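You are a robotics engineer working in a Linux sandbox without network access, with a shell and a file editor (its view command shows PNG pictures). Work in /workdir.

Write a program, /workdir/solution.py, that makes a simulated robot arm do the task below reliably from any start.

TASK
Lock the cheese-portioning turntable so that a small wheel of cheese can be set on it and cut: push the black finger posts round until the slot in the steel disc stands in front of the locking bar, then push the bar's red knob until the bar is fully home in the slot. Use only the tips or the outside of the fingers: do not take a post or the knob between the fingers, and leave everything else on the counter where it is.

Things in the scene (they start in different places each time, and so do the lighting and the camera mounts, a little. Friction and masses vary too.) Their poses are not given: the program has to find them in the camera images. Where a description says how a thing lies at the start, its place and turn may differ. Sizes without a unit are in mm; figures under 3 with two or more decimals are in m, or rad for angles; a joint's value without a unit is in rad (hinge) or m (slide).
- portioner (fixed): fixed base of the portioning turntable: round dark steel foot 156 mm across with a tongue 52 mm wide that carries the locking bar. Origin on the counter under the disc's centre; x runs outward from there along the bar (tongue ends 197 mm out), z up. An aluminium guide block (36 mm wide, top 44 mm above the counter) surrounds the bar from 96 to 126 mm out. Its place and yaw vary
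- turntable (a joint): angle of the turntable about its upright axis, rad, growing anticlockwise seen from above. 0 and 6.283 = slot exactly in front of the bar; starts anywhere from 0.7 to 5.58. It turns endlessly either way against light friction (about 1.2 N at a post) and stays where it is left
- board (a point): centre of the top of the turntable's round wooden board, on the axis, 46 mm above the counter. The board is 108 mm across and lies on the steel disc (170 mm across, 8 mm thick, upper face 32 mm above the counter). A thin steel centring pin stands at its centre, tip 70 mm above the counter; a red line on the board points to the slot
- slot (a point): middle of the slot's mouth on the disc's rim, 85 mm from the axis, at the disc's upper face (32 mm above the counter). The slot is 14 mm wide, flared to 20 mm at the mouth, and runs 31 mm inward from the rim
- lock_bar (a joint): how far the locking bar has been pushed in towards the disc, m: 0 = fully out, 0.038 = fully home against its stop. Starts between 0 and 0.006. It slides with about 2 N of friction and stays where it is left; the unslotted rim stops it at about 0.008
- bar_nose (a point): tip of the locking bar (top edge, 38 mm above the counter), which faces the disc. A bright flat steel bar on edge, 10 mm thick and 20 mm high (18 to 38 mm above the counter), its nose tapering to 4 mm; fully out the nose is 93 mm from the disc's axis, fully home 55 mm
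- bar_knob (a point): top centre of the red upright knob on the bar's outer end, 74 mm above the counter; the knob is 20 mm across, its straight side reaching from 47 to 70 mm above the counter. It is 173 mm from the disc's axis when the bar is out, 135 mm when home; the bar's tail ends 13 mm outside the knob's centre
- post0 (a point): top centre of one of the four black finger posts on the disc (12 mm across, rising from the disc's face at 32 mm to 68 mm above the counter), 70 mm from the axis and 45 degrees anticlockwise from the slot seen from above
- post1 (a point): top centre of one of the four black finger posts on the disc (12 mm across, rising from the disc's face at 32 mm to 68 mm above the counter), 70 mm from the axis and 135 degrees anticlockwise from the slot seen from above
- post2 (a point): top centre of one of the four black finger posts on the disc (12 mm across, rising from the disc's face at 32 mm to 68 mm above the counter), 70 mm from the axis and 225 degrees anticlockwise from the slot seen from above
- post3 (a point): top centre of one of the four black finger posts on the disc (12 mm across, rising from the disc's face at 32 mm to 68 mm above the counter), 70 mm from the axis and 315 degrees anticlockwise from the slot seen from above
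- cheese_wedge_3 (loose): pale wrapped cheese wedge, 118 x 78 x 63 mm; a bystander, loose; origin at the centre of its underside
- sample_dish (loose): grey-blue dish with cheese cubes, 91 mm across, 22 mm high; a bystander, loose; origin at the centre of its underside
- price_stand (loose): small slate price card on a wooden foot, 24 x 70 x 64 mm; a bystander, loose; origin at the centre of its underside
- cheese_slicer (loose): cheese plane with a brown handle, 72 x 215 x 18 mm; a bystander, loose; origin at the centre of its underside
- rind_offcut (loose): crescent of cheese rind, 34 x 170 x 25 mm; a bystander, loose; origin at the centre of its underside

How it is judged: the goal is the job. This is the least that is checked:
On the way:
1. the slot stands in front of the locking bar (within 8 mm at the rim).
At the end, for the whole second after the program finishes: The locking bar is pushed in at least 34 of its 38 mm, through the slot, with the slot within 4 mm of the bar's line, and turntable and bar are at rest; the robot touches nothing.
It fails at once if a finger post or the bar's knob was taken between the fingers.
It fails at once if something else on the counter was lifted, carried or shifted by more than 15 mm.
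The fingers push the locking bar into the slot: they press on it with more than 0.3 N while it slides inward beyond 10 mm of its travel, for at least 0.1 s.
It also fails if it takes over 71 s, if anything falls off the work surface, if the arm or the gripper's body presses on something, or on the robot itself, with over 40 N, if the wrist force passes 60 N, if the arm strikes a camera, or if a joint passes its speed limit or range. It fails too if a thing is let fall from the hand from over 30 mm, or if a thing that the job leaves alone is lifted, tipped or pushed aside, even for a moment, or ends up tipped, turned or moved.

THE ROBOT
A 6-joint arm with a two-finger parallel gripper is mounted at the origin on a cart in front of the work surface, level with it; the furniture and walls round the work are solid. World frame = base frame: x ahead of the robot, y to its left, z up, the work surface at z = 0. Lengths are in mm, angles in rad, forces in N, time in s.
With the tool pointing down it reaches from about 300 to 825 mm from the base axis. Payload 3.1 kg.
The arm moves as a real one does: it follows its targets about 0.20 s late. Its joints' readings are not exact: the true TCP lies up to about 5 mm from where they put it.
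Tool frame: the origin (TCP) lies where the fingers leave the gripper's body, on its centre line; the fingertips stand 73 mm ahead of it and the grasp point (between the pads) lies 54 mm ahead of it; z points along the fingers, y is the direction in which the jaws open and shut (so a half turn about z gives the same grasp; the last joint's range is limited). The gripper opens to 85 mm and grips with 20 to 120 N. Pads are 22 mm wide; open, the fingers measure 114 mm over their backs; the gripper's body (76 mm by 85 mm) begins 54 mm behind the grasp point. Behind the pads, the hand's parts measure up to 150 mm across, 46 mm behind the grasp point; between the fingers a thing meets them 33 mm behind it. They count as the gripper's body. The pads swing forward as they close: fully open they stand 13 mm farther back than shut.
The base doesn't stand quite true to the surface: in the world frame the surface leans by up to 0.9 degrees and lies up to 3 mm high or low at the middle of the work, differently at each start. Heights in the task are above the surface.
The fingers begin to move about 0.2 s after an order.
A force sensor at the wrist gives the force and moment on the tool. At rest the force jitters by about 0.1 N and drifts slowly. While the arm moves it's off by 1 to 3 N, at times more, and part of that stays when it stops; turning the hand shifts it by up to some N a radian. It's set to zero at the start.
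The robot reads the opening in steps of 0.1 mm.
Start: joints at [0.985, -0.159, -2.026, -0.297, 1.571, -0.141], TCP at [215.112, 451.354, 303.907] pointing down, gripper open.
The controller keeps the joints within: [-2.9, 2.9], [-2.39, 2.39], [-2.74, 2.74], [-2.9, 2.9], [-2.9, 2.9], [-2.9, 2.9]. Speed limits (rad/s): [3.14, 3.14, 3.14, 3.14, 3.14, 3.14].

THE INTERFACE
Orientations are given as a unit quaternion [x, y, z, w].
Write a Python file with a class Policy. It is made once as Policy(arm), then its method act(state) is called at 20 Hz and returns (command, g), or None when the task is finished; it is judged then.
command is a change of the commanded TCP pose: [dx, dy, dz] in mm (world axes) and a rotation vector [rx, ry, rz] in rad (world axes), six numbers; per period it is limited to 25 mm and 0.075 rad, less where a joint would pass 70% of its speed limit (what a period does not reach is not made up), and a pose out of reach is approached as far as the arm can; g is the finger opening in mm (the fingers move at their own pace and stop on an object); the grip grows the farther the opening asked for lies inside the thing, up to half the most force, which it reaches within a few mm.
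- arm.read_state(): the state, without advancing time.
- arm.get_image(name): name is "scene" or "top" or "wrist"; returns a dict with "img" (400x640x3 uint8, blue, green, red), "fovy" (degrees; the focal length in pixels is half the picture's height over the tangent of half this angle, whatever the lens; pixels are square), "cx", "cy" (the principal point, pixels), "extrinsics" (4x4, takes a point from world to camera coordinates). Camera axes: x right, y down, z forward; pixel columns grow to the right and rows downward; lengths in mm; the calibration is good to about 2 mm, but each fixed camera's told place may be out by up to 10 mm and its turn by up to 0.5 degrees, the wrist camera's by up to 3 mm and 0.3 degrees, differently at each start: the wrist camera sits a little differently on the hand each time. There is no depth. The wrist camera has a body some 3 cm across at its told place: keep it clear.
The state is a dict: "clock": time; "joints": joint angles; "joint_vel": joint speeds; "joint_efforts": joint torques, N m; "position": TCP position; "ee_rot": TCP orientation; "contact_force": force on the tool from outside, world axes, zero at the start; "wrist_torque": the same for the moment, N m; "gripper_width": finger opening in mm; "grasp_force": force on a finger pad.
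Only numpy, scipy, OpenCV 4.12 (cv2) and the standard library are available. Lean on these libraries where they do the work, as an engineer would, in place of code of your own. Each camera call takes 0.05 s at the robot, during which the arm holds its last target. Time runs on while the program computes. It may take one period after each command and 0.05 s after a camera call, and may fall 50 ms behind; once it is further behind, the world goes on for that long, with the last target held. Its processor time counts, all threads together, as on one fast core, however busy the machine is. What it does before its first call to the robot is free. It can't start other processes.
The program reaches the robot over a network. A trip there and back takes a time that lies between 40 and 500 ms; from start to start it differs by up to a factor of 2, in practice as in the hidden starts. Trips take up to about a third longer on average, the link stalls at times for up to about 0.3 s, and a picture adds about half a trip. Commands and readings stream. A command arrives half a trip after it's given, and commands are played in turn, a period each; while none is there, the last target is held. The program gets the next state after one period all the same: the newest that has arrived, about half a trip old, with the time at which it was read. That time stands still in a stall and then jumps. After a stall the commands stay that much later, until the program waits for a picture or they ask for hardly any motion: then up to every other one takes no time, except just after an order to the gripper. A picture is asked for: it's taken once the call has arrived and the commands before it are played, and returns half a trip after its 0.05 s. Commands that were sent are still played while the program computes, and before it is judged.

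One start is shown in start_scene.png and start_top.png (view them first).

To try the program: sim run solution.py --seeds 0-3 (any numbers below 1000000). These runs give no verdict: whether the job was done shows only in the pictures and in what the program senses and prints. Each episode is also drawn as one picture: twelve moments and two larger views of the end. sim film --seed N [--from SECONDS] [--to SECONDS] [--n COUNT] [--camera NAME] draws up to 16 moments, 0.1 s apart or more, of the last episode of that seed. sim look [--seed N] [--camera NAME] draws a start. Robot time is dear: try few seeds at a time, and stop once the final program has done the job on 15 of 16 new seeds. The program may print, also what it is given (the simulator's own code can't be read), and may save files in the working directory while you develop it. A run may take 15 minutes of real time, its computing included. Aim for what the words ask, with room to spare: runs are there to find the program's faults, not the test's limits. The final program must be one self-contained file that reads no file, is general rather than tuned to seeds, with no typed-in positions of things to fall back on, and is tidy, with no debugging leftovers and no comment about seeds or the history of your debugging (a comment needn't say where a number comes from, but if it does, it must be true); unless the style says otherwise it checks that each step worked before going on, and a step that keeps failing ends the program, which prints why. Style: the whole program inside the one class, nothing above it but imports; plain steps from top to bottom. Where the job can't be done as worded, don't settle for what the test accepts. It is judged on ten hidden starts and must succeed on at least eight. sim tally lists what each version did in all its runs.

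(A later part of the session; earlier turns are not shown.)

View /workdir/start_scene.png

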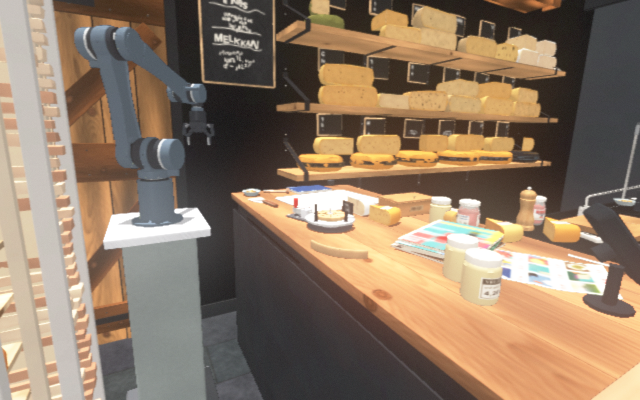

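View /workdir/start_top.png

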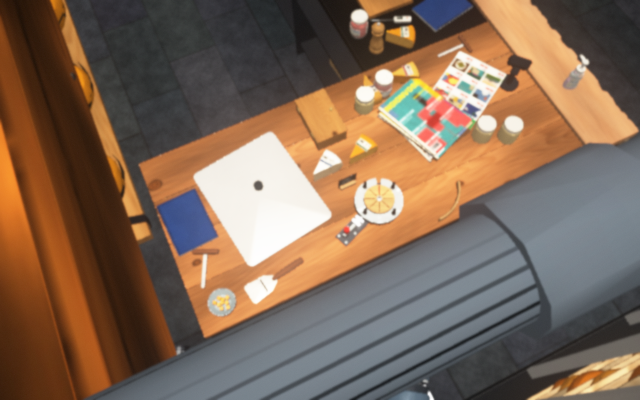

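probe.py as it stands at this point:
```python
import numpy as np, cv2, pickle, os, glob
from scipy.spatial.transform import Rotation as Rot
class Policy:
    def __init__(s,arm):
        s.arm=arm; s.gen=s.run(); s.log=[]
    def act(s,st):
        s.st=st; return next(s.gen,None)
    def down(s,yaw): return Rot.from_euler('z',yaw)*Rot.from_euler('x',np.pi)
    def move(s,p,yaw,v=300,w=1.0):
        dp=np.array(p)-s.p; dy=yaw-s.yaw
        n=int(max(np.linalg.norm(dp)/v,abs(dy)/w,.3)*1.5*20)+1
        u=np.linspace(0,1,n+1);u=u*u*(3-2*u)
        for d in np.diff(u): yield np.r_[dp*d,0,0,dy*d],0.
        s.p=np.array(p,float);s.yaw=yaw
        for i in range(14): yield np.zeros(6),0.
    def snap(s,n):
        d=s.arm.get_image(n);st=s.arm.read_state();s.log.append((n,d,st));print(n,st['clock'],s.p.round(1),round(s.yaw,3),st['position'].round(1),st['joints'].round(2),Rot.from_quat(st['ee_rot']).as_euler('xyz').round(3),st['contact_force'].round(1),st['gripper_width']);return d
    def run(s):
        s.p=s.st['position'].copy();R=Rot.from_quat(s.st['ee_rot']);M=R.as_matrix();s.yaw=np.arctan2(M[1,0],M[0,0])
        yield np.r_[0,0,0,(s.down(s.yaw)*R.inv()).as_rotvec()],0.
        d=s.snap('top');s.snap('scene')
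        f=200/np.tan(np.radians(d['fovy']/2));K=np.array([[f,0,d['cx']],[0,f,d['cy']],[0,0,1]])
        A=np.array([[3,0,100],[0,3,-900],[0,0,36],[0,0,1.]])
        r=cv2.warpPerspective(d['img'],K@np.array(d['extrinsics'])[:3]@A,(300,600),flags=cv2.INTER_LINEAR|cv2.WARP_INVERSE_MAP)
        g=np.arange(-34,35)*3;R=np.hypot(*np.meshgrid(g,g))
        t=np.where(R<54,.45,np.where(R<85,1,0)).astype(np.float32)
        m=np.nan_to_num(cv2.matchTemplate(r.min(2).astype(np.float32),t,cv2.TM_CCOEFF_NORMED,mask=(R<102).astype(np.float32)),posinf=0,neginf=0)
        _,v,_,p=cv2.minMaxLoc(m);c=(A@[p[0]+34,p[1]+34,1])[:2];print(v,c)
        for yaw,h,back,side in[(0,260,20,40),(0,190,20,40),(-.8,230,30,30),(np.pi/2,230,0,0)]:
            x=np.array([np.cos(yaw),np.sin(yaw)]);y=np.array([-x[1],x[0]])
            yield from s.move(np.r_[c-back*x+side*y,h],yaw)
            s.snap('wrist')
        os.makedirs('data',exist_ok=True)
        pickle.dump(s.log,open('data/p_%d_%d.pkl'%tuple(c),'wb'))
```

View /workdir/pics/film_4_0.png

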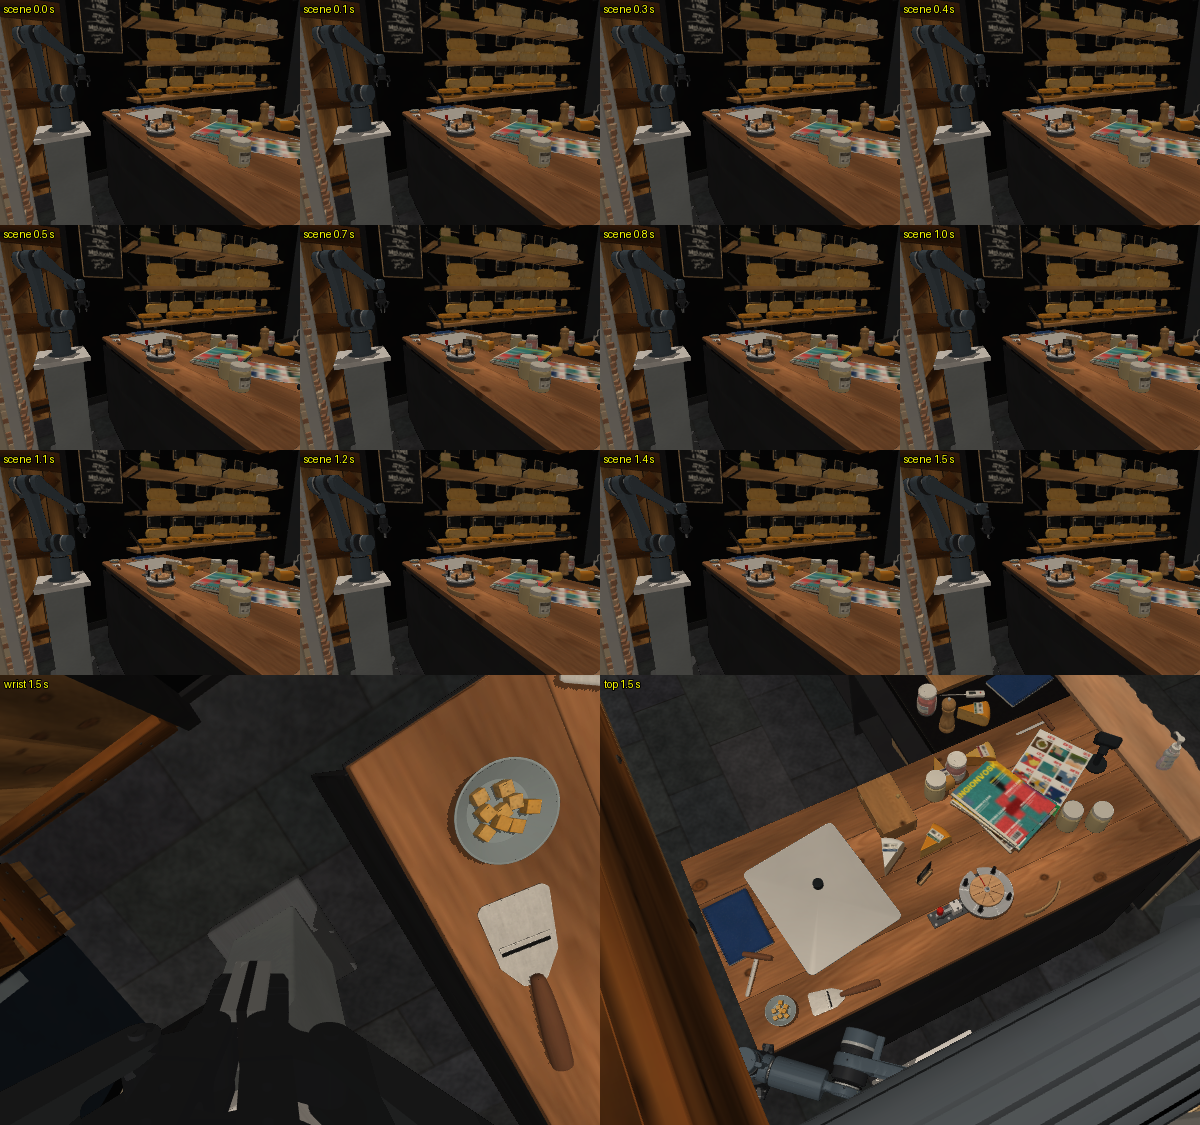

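```bash
cd /workdir; python3 - <<'E'
s=open('probe.py').read()
s=s.replace("        for yaw,h,back","""        r0=np.hypot(*s.p[:2]);a0=np.arctan2(s.p[1],s.p[0]);a1=np.arctan2(c[1],c[0]);y0=s.yaw
        for u in np.linspace(0,1,70)[1:]:
            e=u*u*(3-2*u);k=min(1,u*3);k=k*k*(3-2*k)
            r=r0+(600-r0)*k;a=a0+(a1-a0)*e;p=np.array([r*np.cos(a),r*np.sin(a),s.p[2]]);yaw=y0+(a1-y0)*e
            yield np.r_[p-s.p,0,0,yaw-s.yaw],0.
            s.p=p;s.yaw=yaw
        for yaw,h,back""")
open('probe.py','w').write(s)
E
sim run probe.py --seeds 0
```

```text
seed 0: ran (15.17 s)
  peaks (forces smoothed over 0.04 s; joint_speed as a share of its limit): {'wrist_N': 1.6, 'joint_speed': 0.31}
  printed:
    top 0.1917 [212.6 449.4 298.7] 1.127 [213.  450.  300.1] [ 0.99 -0.16 -2.03 -0.29  1.57 -0.14] [-3.137  0.008  1.127] [-0.4  0.7 -0.4] 85.40999999999998
    scene 0.3667 [212.6 449.4 298.7] 1.127 [214.4 450.9 302.9] [ 0.99 -0.16 -2.04 -0.31  1.57 -0.14] [ 3.14  -0.007  1.127] [-0.3  0.1  0.1] 70.97999999999999
    0.785590648651123 [ 493. -414.]
    wrist 5.7833 [ 473. -374.  260.] 0 [ 475.5 -372.   265.3] [-0.78  0.19 -1.8  -0.43  1.58 -0.78] [ 3.136e+00 -1.300e-02 -1.000e-03] [ 5.2 -4.9  0.2] 0.0
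    wrist 7.1833 [ 473. -374.  190.] 0 [ 475.5 -372.   195.3] [-0.78  0.3  -1.89 -0.63  1.58 -0.78] [ 3.136e+00 -1.400e-02 -1.000e-03] [ 5.1 -4.6  0.3] 0.0
    wrist 9.3167 [ 493.6 -371.6  230. ] -0.8 [ 496.1 -369.5  235. ] [-0.75  0.27 -1.79 -0.5   1.56  0.05] [ 3.136 -0.013 -0.801] [ 4.5 -9.9  0.1] 0.0
    wrist 13.8167 [ 493. -414.  230.] 1.571 [ 495.5 -412.1  235.3] [-0.81  0.34 -1.68 -0.45  1.58 -2.38] [ 3.136 -0.013  1.57 ] [-2.8  0.   0.2] 0.0
seed 0 drawn, picture: /workdir/pics/film_5_0.png
1 run
```

```bash
cd /workdir; python3 -c "
import pickle,glob,cv2,numpy as np
from scipy.spatial.transform import Rotation as R
np.set_printoptions(precision=3,suppress=True)
for f in sorted(glob.glob('data/p_*')):
    L=pickle.load(open(f,'rb'));I=[d['img'] for n,d,s in L if n=='wrist']
    for n,d,s in L[2:]:
        T=np.eye(4);T[:3,:3]=R.from_quat(s['ee_rot']).as_matrix();T[:3,3]=s['position'];print(np.linalg.inv(T)@np.linalg.inv(d['extrinsics']))
cv2.imwrite('m.png',cv2.resize(np.vstack([np.hstack(I[:2]),np.hstack(I[2:])]),None,fx=1.5,fy=1.5,interpolation=cv2.INTER_CUBIC))"
```

View /workdir/m.png

```text
[[  0.001  -0.953  -0.303  79.024]
 [  1.      0.001  -0.     18.358]
 [  0.001  -0.303   0.953 -70.303]
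 [  0.      0.      0.      1.   ]]
[[  0.001  -0.953  -0.303  79.09 ]
 [  1.      0.001  -0.     18.321]
 [  0.001  -0.303   0.953 -70.303]
 [  0.      0.      0.      1.   ]]
[[  0.001  -0.953  -0.304  79.062]
 [  1.      0.001  -0.     18.304]
 [  0.001  -0.304   0.953 -70.063]
 [  0.      0.      0.      1.   ]]
[[  0.001  -0.953  -0.303  79.096]
 [  1.      0.001  -0.     18.312]
 [  0.001  -0.303   0.953 -70.232]
 [  0.      0.      0.      1.   ]]
```

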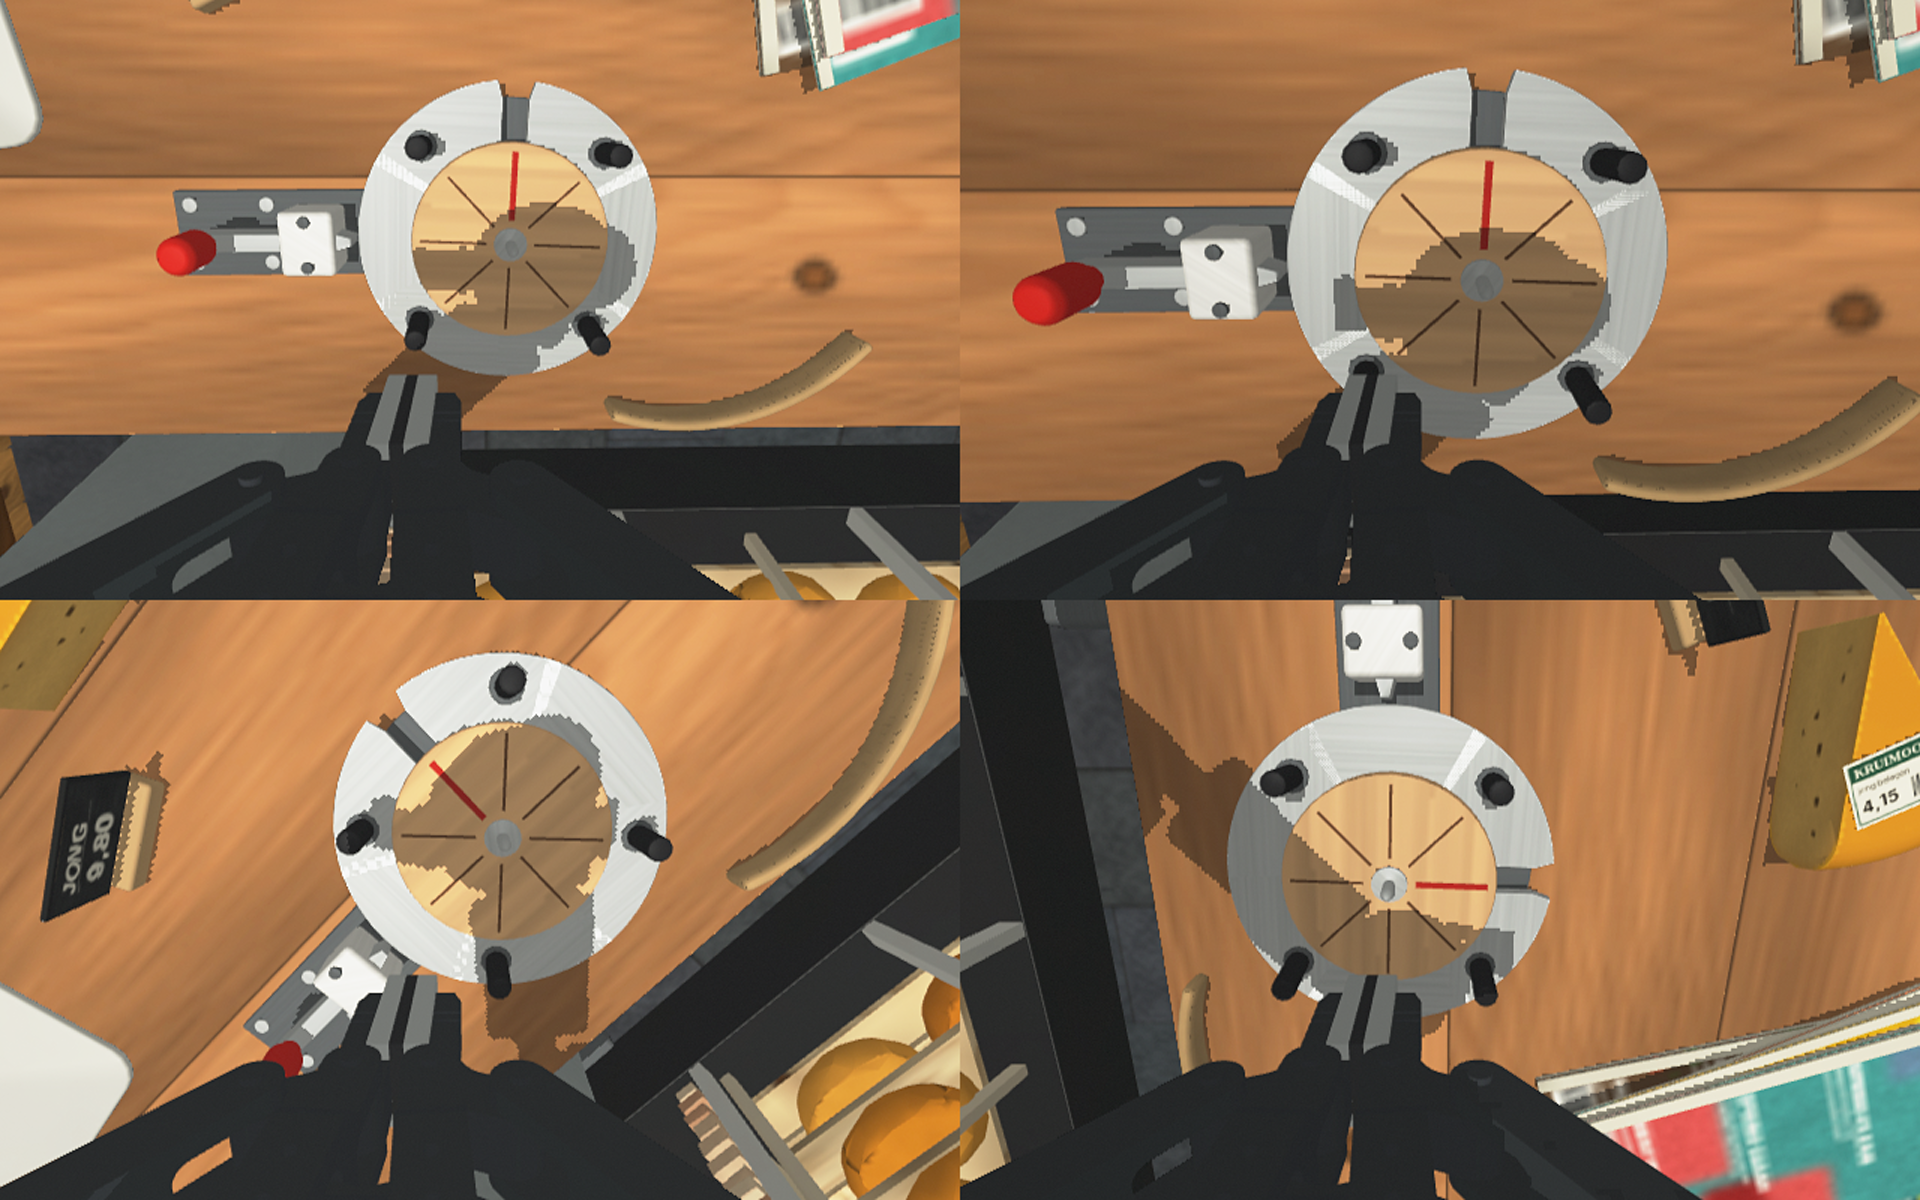

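```bash
cd /workdir; cat > solution.py <<'E'
from types import SimpleNamespace

import cv2
import numpy as np
from scipy.ndimage import gaussian_filter1d, map_coordinates
from scipy.optimize import least_squares
from scipy.spatial.transform import Rotation


class Policy:
    """Turns the portioner's slot to the locking bar, then pushes the bar home.

    All pushing is done with the back of one finger of the shut gripper. The wrist
    camera measures the result of every push. Lengths are in mm, angles in rad.
    """

    # The portioner: upright cylinders as (radius, bottom, top), and distances from its axis.
    DISC = (85, 24, 32)
    BOARD = (54, 32, 46)
    POST = (6, 32, 67)
    KNOB = (10, 47, 70)
    POST_CIRCLE = 70
    POST_ANGLES = np.radians([45, 135, 225, 315])
    KNOB_OUT = 173
    BAR_STROKE = 38

    # The hand. Heights are those of the fingertips above the counter.
    FINGER_LENGTH = 73
    FINGER_BACK = 14.5      # from the centre line to the back of a shut finger
    PUSH_HEIGHT = 51
    HOVER_HEIGHT = 100
    VIEW_HEIGHT = 195
    CLEARANCE = 11          # gap to a post or the knob while going down or up
    SWING_RADIUS = 600      # reach at which the elbow clears the furniture behind the cart
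    WRIST_RANGE = 2.5
    PERIOD = 0.05

    # Margins and checks.
    STOP_SHORT = 5          # allowance for calibration errors in a first push
    SLOT_TOLERANCE = 1.5    # at the rim
    HOME_TOLERANCE = 2
    STOP_FORCE = 8
    JAM_FORCE = 22

    def __init__(self, arm):
        self.arm = arm
        self.state = None
        self.pose = None    # commanded TCP x, y, z and yaw, the tool pointing down
        self.steps = self.run()

    def act(self, state):
        self.state = state
        try:
            return next(self.steps), 0.0
        except StopIteration:
            return None
        except RuntimeError as reason:
            print(f"Stopped: {reason}")
            return None

    # ------------------------------------------------------------------ the job

    def run(self):
        yield from self.shut_and_level_hand()
        seen = yield from self.find_portioner()
        seen = yield from self.align_slot(seen)
        seen = yield from self.lock_bar(seen)
        print(f"Locked: bar in {seen.travel:.1f} mm, slot {self.slot_offset(seen):.1f} mm off its line")

    def shut_and_level_hand(self):
        yield from self.hold(1.0)
        yield from self.settle()
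        hand = Rotation.from_quat(self.state["ee_rot"])
        yaw = hand.as_euler("xyz")[2]
        self.pose = np.r_[self.state["position"], yaw]
        down = Rotation.from_euler("xyz", [np.pi, 0, yaw])
        yield np.r_[0, 0, 0, (down * hand.inv()).as_rotvec()]
        for _ in range(40):
            if self.state["gripper_width"] < 2:
                return
            yield np.zeros(6)
        raise RuntimeError("the fingers do not shut")

    def find_portioner(self):
        """Spot it from the top camera, failing that by a sweep of the wrist camera."""
        for bearing in (None, 0.6, 0.0, -0.6):
            if bearing is not None:
                yield from self.swing(bearing)
                yield from self.settle()
            rough = self.spot(self.picture("top" if bearing is None else "wrist"))
            if rough is None:
                continue
            yield from self.swing(np.arctan2(rough.centre[1], rough.centre[0]))
            seen = yield from self.look(rough)
            if seen is not None:
                return (yield from self.inspect(seen))
        raise RuntimeError("the portioner was not found")

    def align_slot(self, seen):
        """Push a post round, stopping short at first; each result corrects the next push."""
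        posts, allowance = {}, {}
        for _ in range(4):
            if self.slot_offset(seen) <= self.SLOT_TOLERANCE:
                break
            turn = self.wrap(seen.bar - seen.slot)
            way = np.sign(turn)
            if way not in posts:
                allowance[way] = 0 if posts else self.STOP_SHORT
                posts[way] = self.choose_post(seen, turn)
            free = yield from self.push_post(seen, turn, *posts[way], allowance[way])
            seen = yield from self.inspect(seen)
            if free:
                overshoot = way * self.wrap(seen.slot - seen.bar) * self.POST_CIRCLE
                allowance[way] = np.clip(allowance[way] + overshoot, -8, 8)
        if self.slot_offset(seen) > 2 * self.SLOT_TOLERANCE:
            raise RuntimeError(f"the slot stays {self.slot_offset(seen):.1f} mm from the bar")
        return seen

    def lock_bar(self, seen):
        for _ in range(3):
            yield from self.push_knob(seen)
            seen = yield from self.inspect(seen)
            if seen.travel >= self.BAR_STROKE - self.HOME_TOLERANCE and self.slot_offset(seen) < 3.5:
                return seen
            if seen.travel < 7:
                seen = yield from self.align_slot(seen)
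        raise RuntimeError(f"the bar stays at {seen.travel:.1f} of {self.BAR_STROKE} mm")

    # ------------------------------------------------------------------ pushing

    def choose_post(self, seen, turn):
        """The post (as its angle from the slot) and the hand's yaw from that post's radius."""
        outward = np.arctan2(seen.centre[1], seen.centre[0])
        options = []
        for post in self.POST_ANGLES:
            for flip in (0, np.pi):
                end = outward + self.wrap(seen.bar + post + flip - outward)
                start = end - turn
                if max(abs(start - outward), abs(end - outward)) < self.WRIST_RANGE:
                    wrist_travel = abs(start - self.pose[3]) + abs(end - self.pose[3])
                    reach = np.cos(seen.slot + post + turn / 2 - outward)
                    options.append((wrist_travel - 0.1 * reach, post, flip))
        return min(options)[1:]

    def push_post(self, seen, turn, post, flip, allowance):
        """Follow a post round, the finger's back square to its path. False if it jammed."""
        way = np.sign(turn)
        end = seen.bar + post
        end_yaw = self.nearest(end + flip, np.arctan2(seen.centre[1], seen.centre[0]))
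        behind = self.FINGER_BACK + self.POST[0]

        def behind_post(to_go, gap, height):
            angle = end - to_go
            xy = (seen.centre[:2] + self.POST_CIRCLE * self.unit(angle)
                  - way * (behind + gap) * self.unit(angle + np.pi / 2))
            return self.tip_pose(seen, xy, height, end_yaw - to_go)

        yield from self.move(behind_post(turn, self.CLEARANCE, self.HOVER_HEIGHT))
        free = yield from self.move(behind_post(turn, self.CLEARANCE, self.PUSH_HEIGHT), 70, guard=True)
        if free:
            free = yield from self.move(behind_post(turn, allowance, self.PUSH_HEIGHT), 25, guard=True)
        if free:
            free = yield from self.follow(lambda u: behind_post(turn * (1 - u), allowance, self.PUSH_HEIGHT),
                                          0.6 + abs(turn) / 0.6, guard=True)
        yield from self.hold(0.3)
        yield from self.withdraw(-way * self.unit(self.pose[3] - flip + np.pi / 2), seen)
        return free

    def push_knob(self, seen):
        """Slide the bar most of the way, then creep on until its stop is felt."""
        inward = -self.unit(seen.bar)

        def behind_knob(travel, height):
            distance = self.KNOB_OUT - travel + self.KNOB[0] + self.FINGER_BACK
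            return self.tip_pose(seen, seen.centre[:2] - distance * inward, height, self.side_yaw(seen))

        start = seen.travel - self.CLEARANCE
        yield from self.move(behind_knob(start, self.HOVER_HEIGHT))
        free = yield from self.move(behind_knob(start, self.PUSH_HEIGHT), 70, guard=True)
        yield from self.settle()
        unloaded = np.array(self.state["contact_force"][:2])
        travel = self.BAR_STROKE - self.STOP_SHORT - 1
        if free:
            free = yield from self.move(behind_knob(travel, self.PUSH_HEIGHT), 16, guard=True)
        deadline = self.state["clock"] + 10
        while free and travel < self.BAR_STROKE + 9 and self.state["clock"] < deadline:
            if (unloaded - self.state["contact_force"][:2]) @ inward > self.STOP_FORCE:
                break
            # The command never runs far ahead of the readings, however late they come.
            if (self.pose[:2] - self.state["position"][:2]) @ inward < 1.5:
                travel += 0.2
            yield self.step_to(behind_knob(travel, self.PUSH_HEIGHT))
        yield from self.withdraw(-inward, seen)

    def withdraw(self, direction, seen):
        yield from self.move(self.pose + np.r_[6 * direction, 0, 0], 30)
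        yield from self.move(self.tip_pose(seen, self.pose[:2], self.HOVER_HEIGHT, self.pose[3]), 120)

    # ------------------------------------------------------------------ moving

    def tip_pose(self, seen, xy, height, yaw):
        return np.r_[xy, seen.centre[2] + height + self.FINGER_LENGTH, yaw]

    def side_yaw(self, seen):
        """The yaw with the jaws' axis along the bar and the camera away from the robot."""
        return self.nearest(seen.bar + np.pi / 2, np.arctan2(seen.centre[1], seen.centre[0]), np.pi)

    def step_to(self, pose):
        change, self.pose = pose - self.pose, pose
        return np.r_[change[:3], 0, 0, change[3]]

    def follow(self, path, duration, guard=False):
        """Run through path(0..1) with a soft start and stop. False if the guard tripped."""
        force = np.array(self.state["contact_force"])
        for t in np.linspace(0, 1, int(duration / self.PERIOD) + 2)[1:]:
            if guard and np.linalg.norm(self.state["contact_force"] - force) > self.JAM_FORCE:
                return False
            yield self.step_to(path(self.ease(t)))
        return True

    def move(self, goal, speed=200, guard=False):
        start = self.pose
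        duration = max(np.linalg.norm((goal - start)[:3]) / speed, abs(goal[3] - start[3]) / 0.9, 0.3)
        return (yield from self.follow(lambda u: start + u * (goal - start), duration, guard))

    def swing(self, bearing):
        """Turn about the base, stretching out early on."""
        x, y, z, yaw = self.pose
        radius, start = np.hypot(x, y), np.arctan2(y, x)

        def path(u):
            reach = radius + (self.SWING_RADIUS - radius) * min(1, 4 * u)
            return np.r_[reach * self.unit(start + u * (bearing - start)), z, yaw + u * (bearing - yaw)]

        yield from self.follow(path, max(abs(bearing - start) / 0.5, abs(bearing - yaw) / 0.8, 2.0))

    def hold(self, duration):
        for _ in range(round(duration / self.PERIOD)):
            yield np.zeros(6)

    def settle(self):
        """Wait until the readings show the arm at rest at its target."""
        for _ in range(80):
            there = self.pose is None or np.linalg.norm(self.state["position"] - self.pose[:3]) < 2.5
            if there and np.abs(self.state["joint_vel"]).max() < 0.01:
                return
            yield np.zeros(6)
        raise RuntimeError("the arm does not come to rest at its target")

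    # ------------------------------------------------------------------ seeing

    def look(self, seen):
        """Measure the portioner from above, disc and bar clear of the fingers. None if it fails."""
        yaw = self.side_yaw(seen)
        xy = seen.centre[:2] + 55 * self.unit(seen.bar) - 40 * self.unit(yaw)
        yield from self.move(self.tip_pose(seen, xy, self.VIEW_HEIGHT, yaw))
        yield from self.settle()
        view = self.picture("wrist")
        rough = self.spot(view)
        return None if rough is None else self.fit(view, rough)

    def inspect(self, seen):
        for _ in range(3):
            measured = yield from self.look(seen)
            if measured is not None:
                return measured
            yield from self.move(self.pose + [0, 0, 20, 0])
        raise RuntimeError("the wrist camera cannot make out the portioner")

    def picture(self, camera):
        """A camera's projection matrix and place, and its picture as shadow-proof cues."""
        shot = self.arm.get_image(camera)
        image = shot["img"].astype(np.float32)
        blue, green, red = cv2.split(image)
        focal = image.shape[0] / 2 / np.tan(np.radians(shot["fovy"]) / 2)
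        lens = np.array([[focal, 0, shot["cx"]], [0, focal, shot["cy"]], [0, 0, 1]])
        extrinsics = np.array(shot["extrinsics"])
        brightest = cv2.max(cv2.max(blue, green), red) + 15
        return SimpleNamespace(
            matrix=lens @ extrinsics[:3], place=np.linalg.inv(extrinsics)[:3, 3],
            grey=cv2.min(cv2.min(blue, green), red) / brightest,
            red=(red - 2 * green + blue) / (red + green + blue + 30),
            dark=-np.log(brightest) / 3)

    def spot(self, view):
        """Rough centre, bar direction, slot direction and bar travel, or None."""
        # The disc: a grey ring between the wood of the board and that of the counter.
        cell, half = 3, 34
        plane = np.array([[cell, 0, 150], [0, cell, -900], [0, 0, self.DISC[2] + 4], [0, 0, 1.0]])
        plan = cv2.warpPerspective(view.grey, view.matrix @ plane, (280, 600),
                                   flags=cv2.INTER_LINEAR | cv2.WARP_INVERSE_MAP)
        radii = cell * np.hypot(*np.mgrid[-half:half + 1, -half:half + 1])
        ring = ((radii > self.BOARD[0]) & (radii < self.DISC[0])).astype(np.float32)
        _, score, _, corner = cv2.minMaxLoc(cv2.matchTemplate(plan, ring, cv2.TM_CCOEFF_NORMED))
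        print("score", score)
        if score < 0.45:
            return None
        centre = np.r_[(plane @ [corner[0] + half, corner[1] + half, 1])[:2], 0]

        angles = np.radians(np.arange(360))

        def around(cue, distances, height):
            xy = centre[:2] + self.unit(angles)[:, None] * distances[:, None]
            return self.sample(cue, self.project(view, xy, height))

        # The bar: a red knob outside a grey guide block. The slot: the red line on the board.
        distances = np.arange(self.KNOB_OUT - self.BAR_STROKE - 6, self.KNOB_OUT + 7.0)
        knob = cv2.blur(around(view.red, distances, 62), (13, 5))
        guide = around(view.grey, np.arange(100, 124.0), 44).mean(axis=1)
        bar, out = np.unravel_index(np.argmax(knob * guide[:, None] ** 2), knob.shape)
        line = gaussian_filter1d(around(view.red, np.arange(22, 46.0), 46).mean(axis=1), 2, mode="wrap")
        return SimpleNamespace(centre=centre, bar=angles[bar], slot=angles[np.argmax(line)],
                               travel=self.KNOB_OUT - distances[out])

    def fit(self, view, rough):
        """Fit the outlines of disc, board, posts and knob to the picture's edges, or None."""
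        guess = np.r_[rough.centre, rough.bar, rough.slot, rough.travel]
        for reach in (9, 5, 3):
            shifts = np.arange(-reach, reach + 0.1, 0.25)
            edges, normals = [], []
            for cue, pixels, outward in self.outlines(view, guess):
                profile = self.sample(cue, pixels[:, None] + shifts[:, None] * outward[:, None])
                slope = gaussian_filter1d(profile, 3, axis=1, order=1, mode="nearest")
                edges.append(pixels + shifts[slope.argmin(axis=1), None] * outward)
                normals.append(outward)

            def misses(values):
                return [((pixels - edge) * normal).sum(axis=1)
                        for (_, pixels, _), edge, normal in zip(self.outlines(view, values), edges, normals)]

            guess = least_squares(lambda values: np.concatenate(misses(values)), guess, loss="cauchy",
                                  f_scale=reach / 5, x_scale=[1, 1, 1, 0.01, 0.01, 1], max_nfev=8).x
        disc, board, knob, *posts = [np.mean(np.abs(miss) < 1.5) for miss in misses(guess)]
        print("fit", np.round([disc, board, knob, *posts], 2), guess.round(3), round(self.wrap(guess[3]-guess[4])*85,2))
        if min(disc, board, knob, np.mean(posts)) < 0.5 or abs(guess[2]) > 20:
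            return None
        return SimpleNamespace(centre=guess[:3], bar=guess[3], slot=guess[4], travel=guess[5])

    def outlines(self, view, values):
        """Per part: a cue that is high inside it, its outline's pixels and their outward normals."""
        axis, level, (bar, slot, travel) = values[:2], values[2], values[3:]
        parts = [(view.grey, axis, self.DISC, 90), (view.wood, axis, self.BOARD, 60),
                 (view.red, axis + (self.KNOB_OUT - travel) * self.unit(bar), self.KNOB, 30)]
        parts += [(view.dark, axis + self.POST_CIRCLE * self.unit(slot + post), self.POST, 20)
                  for post in self.POST_ANGLES]
        for cue, middle, (radius, bottom, top), count in parts:
            spokes = self.unit(np.linspace(0, 2 * np.pi, count, endpoint=False))
            rim = middle + radius * spokes
            # Where a cylinder's side faces the camera, its lower edge makes the outline.
            height = level + np.where(((view.place[:2] - rim) * spokes).sum(axis=1) > 0, bottom, top)
            pixels = self.project(view, rim, height)
            outward = self.project(view, rim + spokes, height) - pixels
            yield cue, pixels, outward / np.linalg.norm(outward, axis=1, keepdims=True)

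    # ------------------------------------------------------------------ geometry

    def slot_offset(self, seen):
        return abs(self.wrap(seen.slot - seen.bar)) * self.DISC[0]

    @staticmethod
    def project(view, xy, z):
        matrix = view.matrix
        point = xy @ matrix[:, :2].T + np.multiply.outer(z, matrix[:, 2]) + matrix[:, 3]
        return point[..., :2] / point[..., 2:]

    @staticmethod
    def sample(cue, pixels):
        return map_coordinates(cue, [pixels[..., 1], pixels[..., 0]], order=1)

    @staticmethod
    def unit(angle):
        return np.stack([np.cos(angle), np.sin(angle)], axis=-1)

    @staticmethod
    def wrap(angle):
        return (angle + np.pi) % (2 * np.pi) - np.pi

    @staticmethod
    def nearest(angle, reference, period=2 * np.pi):
        return angle + period * round((reference - angle) / period)

    @staticmethod
    def ease(t):
        return t * t * (3 - 2 * t)
E
python3 - <<'E'
s=open('solution.py').read()
s=s.replace("""        return SimpleNamespace(
            matrix=""","""        grey = cv2.min(cv2.min(blue, green), red) / brightest
        return SimpleNamespace(
            matrix=""").replace("grey=cv2.min(cv2.min(blue, green), red) / brightest,","grey=grey, wood=-grey,")
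open('solution.py','w').write(s)
E
cat > off.py <<'E'
import pickle,glob,cv2,numpy as np,time,sys
from solution import Policy
np.set_printoptions(suppress=True,linewidth=160)
class A:
    def get_image(s,n): return s.d
a=A();P=Policy(a);out=[]
for f in sorted(glob.glob(sys.argv[1])):
  for n,d,*_ in pickle.load(open(f,'rb')):
    if n=='scene':continue
    a.d=d;t=time.process_time();v=P.picture(n);r=P.spot(v);print(n,r)
    if n=='wrist' and r:
        s=P.fit(v,r);print('t',time.process_time()-t);s=s or r
        im=cv2.resize(d['img'],None,fx=3,fy=3,interpolation=cv2.INTER_CUBIC)
        for c,px,o in P.outlines(v,np.r_[s.centre,s.bar,s.slot,s.travel]):
            for p in px: cv2.circle(im,tuple(np.round(p*3+1).astype(int)),2,(0,255,0),-1)
        out.append(im[:900,100:1500])
cv2.imwrite('m.png',np.vstack(out[:2]))
E
python3 off.py 'data/p_*'
```

View /workdir/m.png

```text
score 0.8218271732330322
top namespace(centre=array([ 492., -414.,    0.]), bar=np.float64(1.5533430342749532), slot=np.float64(6.230825429619756), travel=np.float64(5.0))
score 1.0
wrist namespace(centre=array([459.,  15.,   0.]), bar=np.float64(0.0), slot=np.float64(0.0), travel=np.float64(44.0))
fit [0.47 0.42 0.17 0.3  0.35 0.15 0.3 ] [453.938  25.179 -16.077   0.058  -0.001  45.172] 5.09
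t 0.21443958399999996
score 1.0
wrist namespace(centre=array([519., -63.,   0.]), bar=np.float64(0.0), slot=np.float64(0.0), travel=np.float64(44.0))
fit [0.42 0.42 0.3  0.25 0.35 0.35 0.4 ] [516.596 -58.492  -9.014   0.072  -0.     41.255] 6.08
t 0.21034306499999977
score 1.0
wrist namespace(centre=array([348.,  15.,   0.]), bar=np.float64(0.0), slot=np.float64(0.0), travel=np.float64(44.0))
fit [0.44 0.35 0.17 0.35 0.3  0.2  0.  ] [320.317  73.543 -44.969   0.05   -0.025  31.894] 6.39
t 0.1987336660000003
score 1.0
wrist namespace(centre=array([ 396., -174.,    0.]), bar=np.float64(4.76474885794452), slot=np.float64(0.0), travel=np.float64(44.0))
fit [0.27 0.27 0.67 0.3  0.35 0.   0.  ] [ 389.257 -162.535  -20.358    4.769    0.013   34.876] -129.88
t 0.1999321850000002
```

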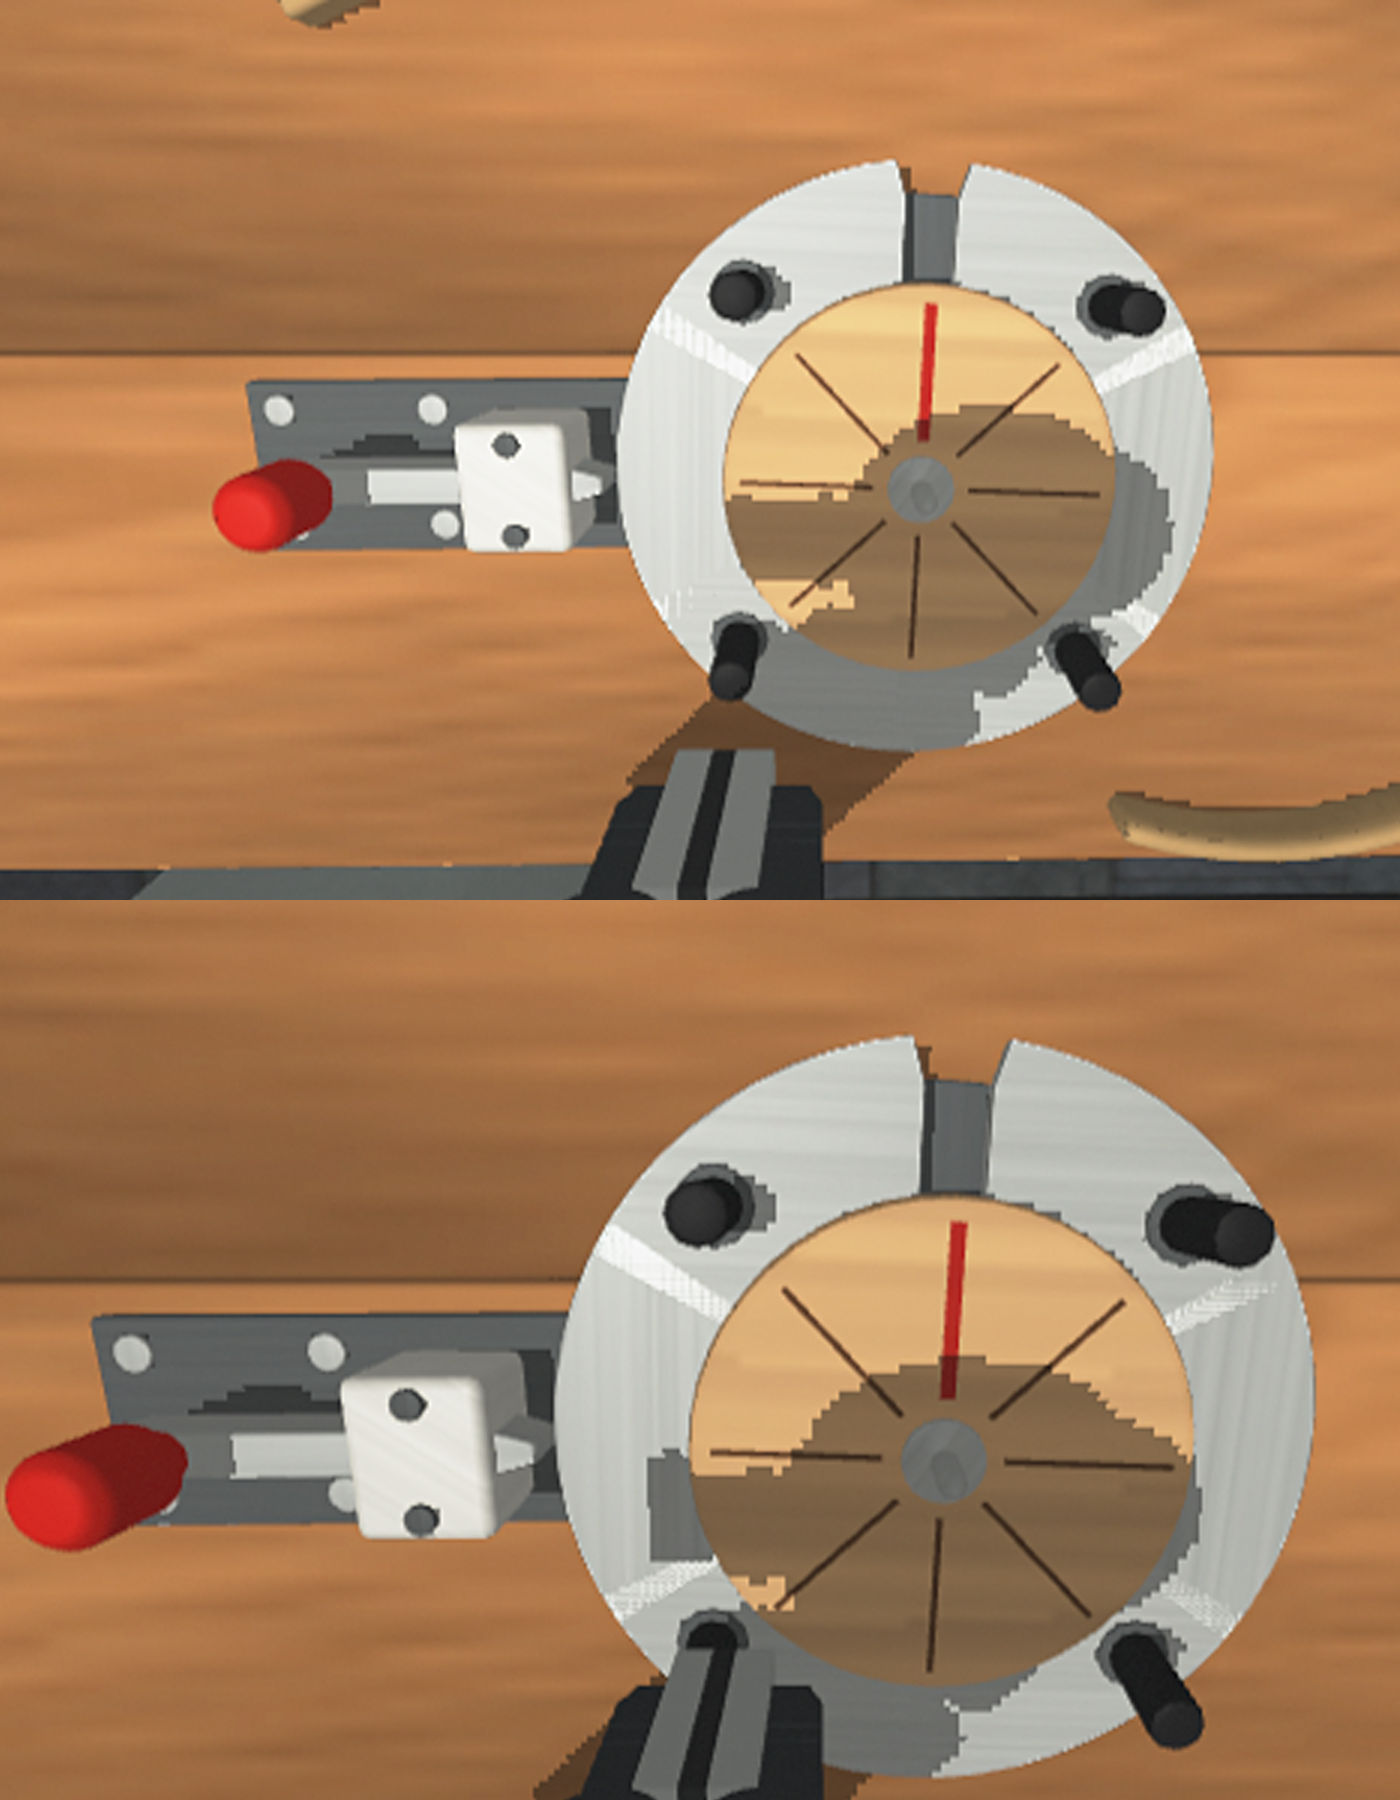

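```bash
cd /workdir; python3 - <<'E'
s=open('solution.py').read()
s=s.replace("""        _, score, _, corner = cv2.minMaxLoc(cv2.matchTemplate(plan, ring, cv2.TM_CCOEFF_NORMED))
""","""        likeness = cv2.matchTemplate(plan, ring, cv2.TM_CCOEFF_NORMED)
        contrast = cv2.matchTemplate(plan, ring, cv2.TM_CCOEFF) / (ring.size * ring.var())
        _, score, _, corner = cv2.minMaxLoc(likeness * (contrast > 0.1))
""").replace("np.abs(miss) < 1.5","np.abs(miss) < 1")
open('solution.py','w').write(s)
E
python3 off.py 'data/p_*'
```

View /workdir/m.png

```text
score 0.8218271732330322
top namespace(centre=array([ 492., -414.,    0.]), bar=np.float64(1.5533430342749532), slot=np.float64(6.230825429619756), travel=np.float64(5.0))
score 0.7850388288497925
wrist namespace(centre=array([ 492., -408.,    0.]), bar=np.float64(1.5882496193148399), slot=np.float64(6.19591884457987), travel=np.float64(3.0))
fit [0.84 1.   1.   0.55 0.6  0.55 0.65] [ 490.566 -409.201   -3.949    1.58     6.249    3.524] 137.16
t 0.24132939400000009
score 0.7548646330833435
wrist namespace(centre=array([ 489., -408.,    0.]), bar=np.float64(1.5882496193148399), slot=np.float64(6.19591884457987), travel=np.float64(-6.0))
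fit [0.7  0.92 0.57 0.55 0.25 0.45 0.4 ] [ 490.6   -409.49    -3.819    1.604    6.247   -9.009] 139.44
t 0.31401413300000014
score 0.7572969198226929
wrist namespace(centre=array([ 492., -408.,    0.]), bar=np.float64(1.5707963267948966), slot=np.float64(6.19591884457987), travel=np.float64(19.0))
fit [0.82 1.   0.43 0.55 0.35 0.45 1.  ] [ 490.935 -409.167   -3.475    1.547    6.238   21.183] 135.36
t 0.30138374400000023
score 0.7738614082336426
wrist namespace(centre=array([ 492., -411.,    0.]), bar=np.float64(4.869468613064179), slot=np.float64(0.0), travel=np.float64(-6.0))
fit [0.87 0.85 0.53 0.75 0.65 0.55 0.6 ] [ 490.884 -410.141   -3.436    4.917   -0.038    3.92 ] -112.93
t 0.281899707
```

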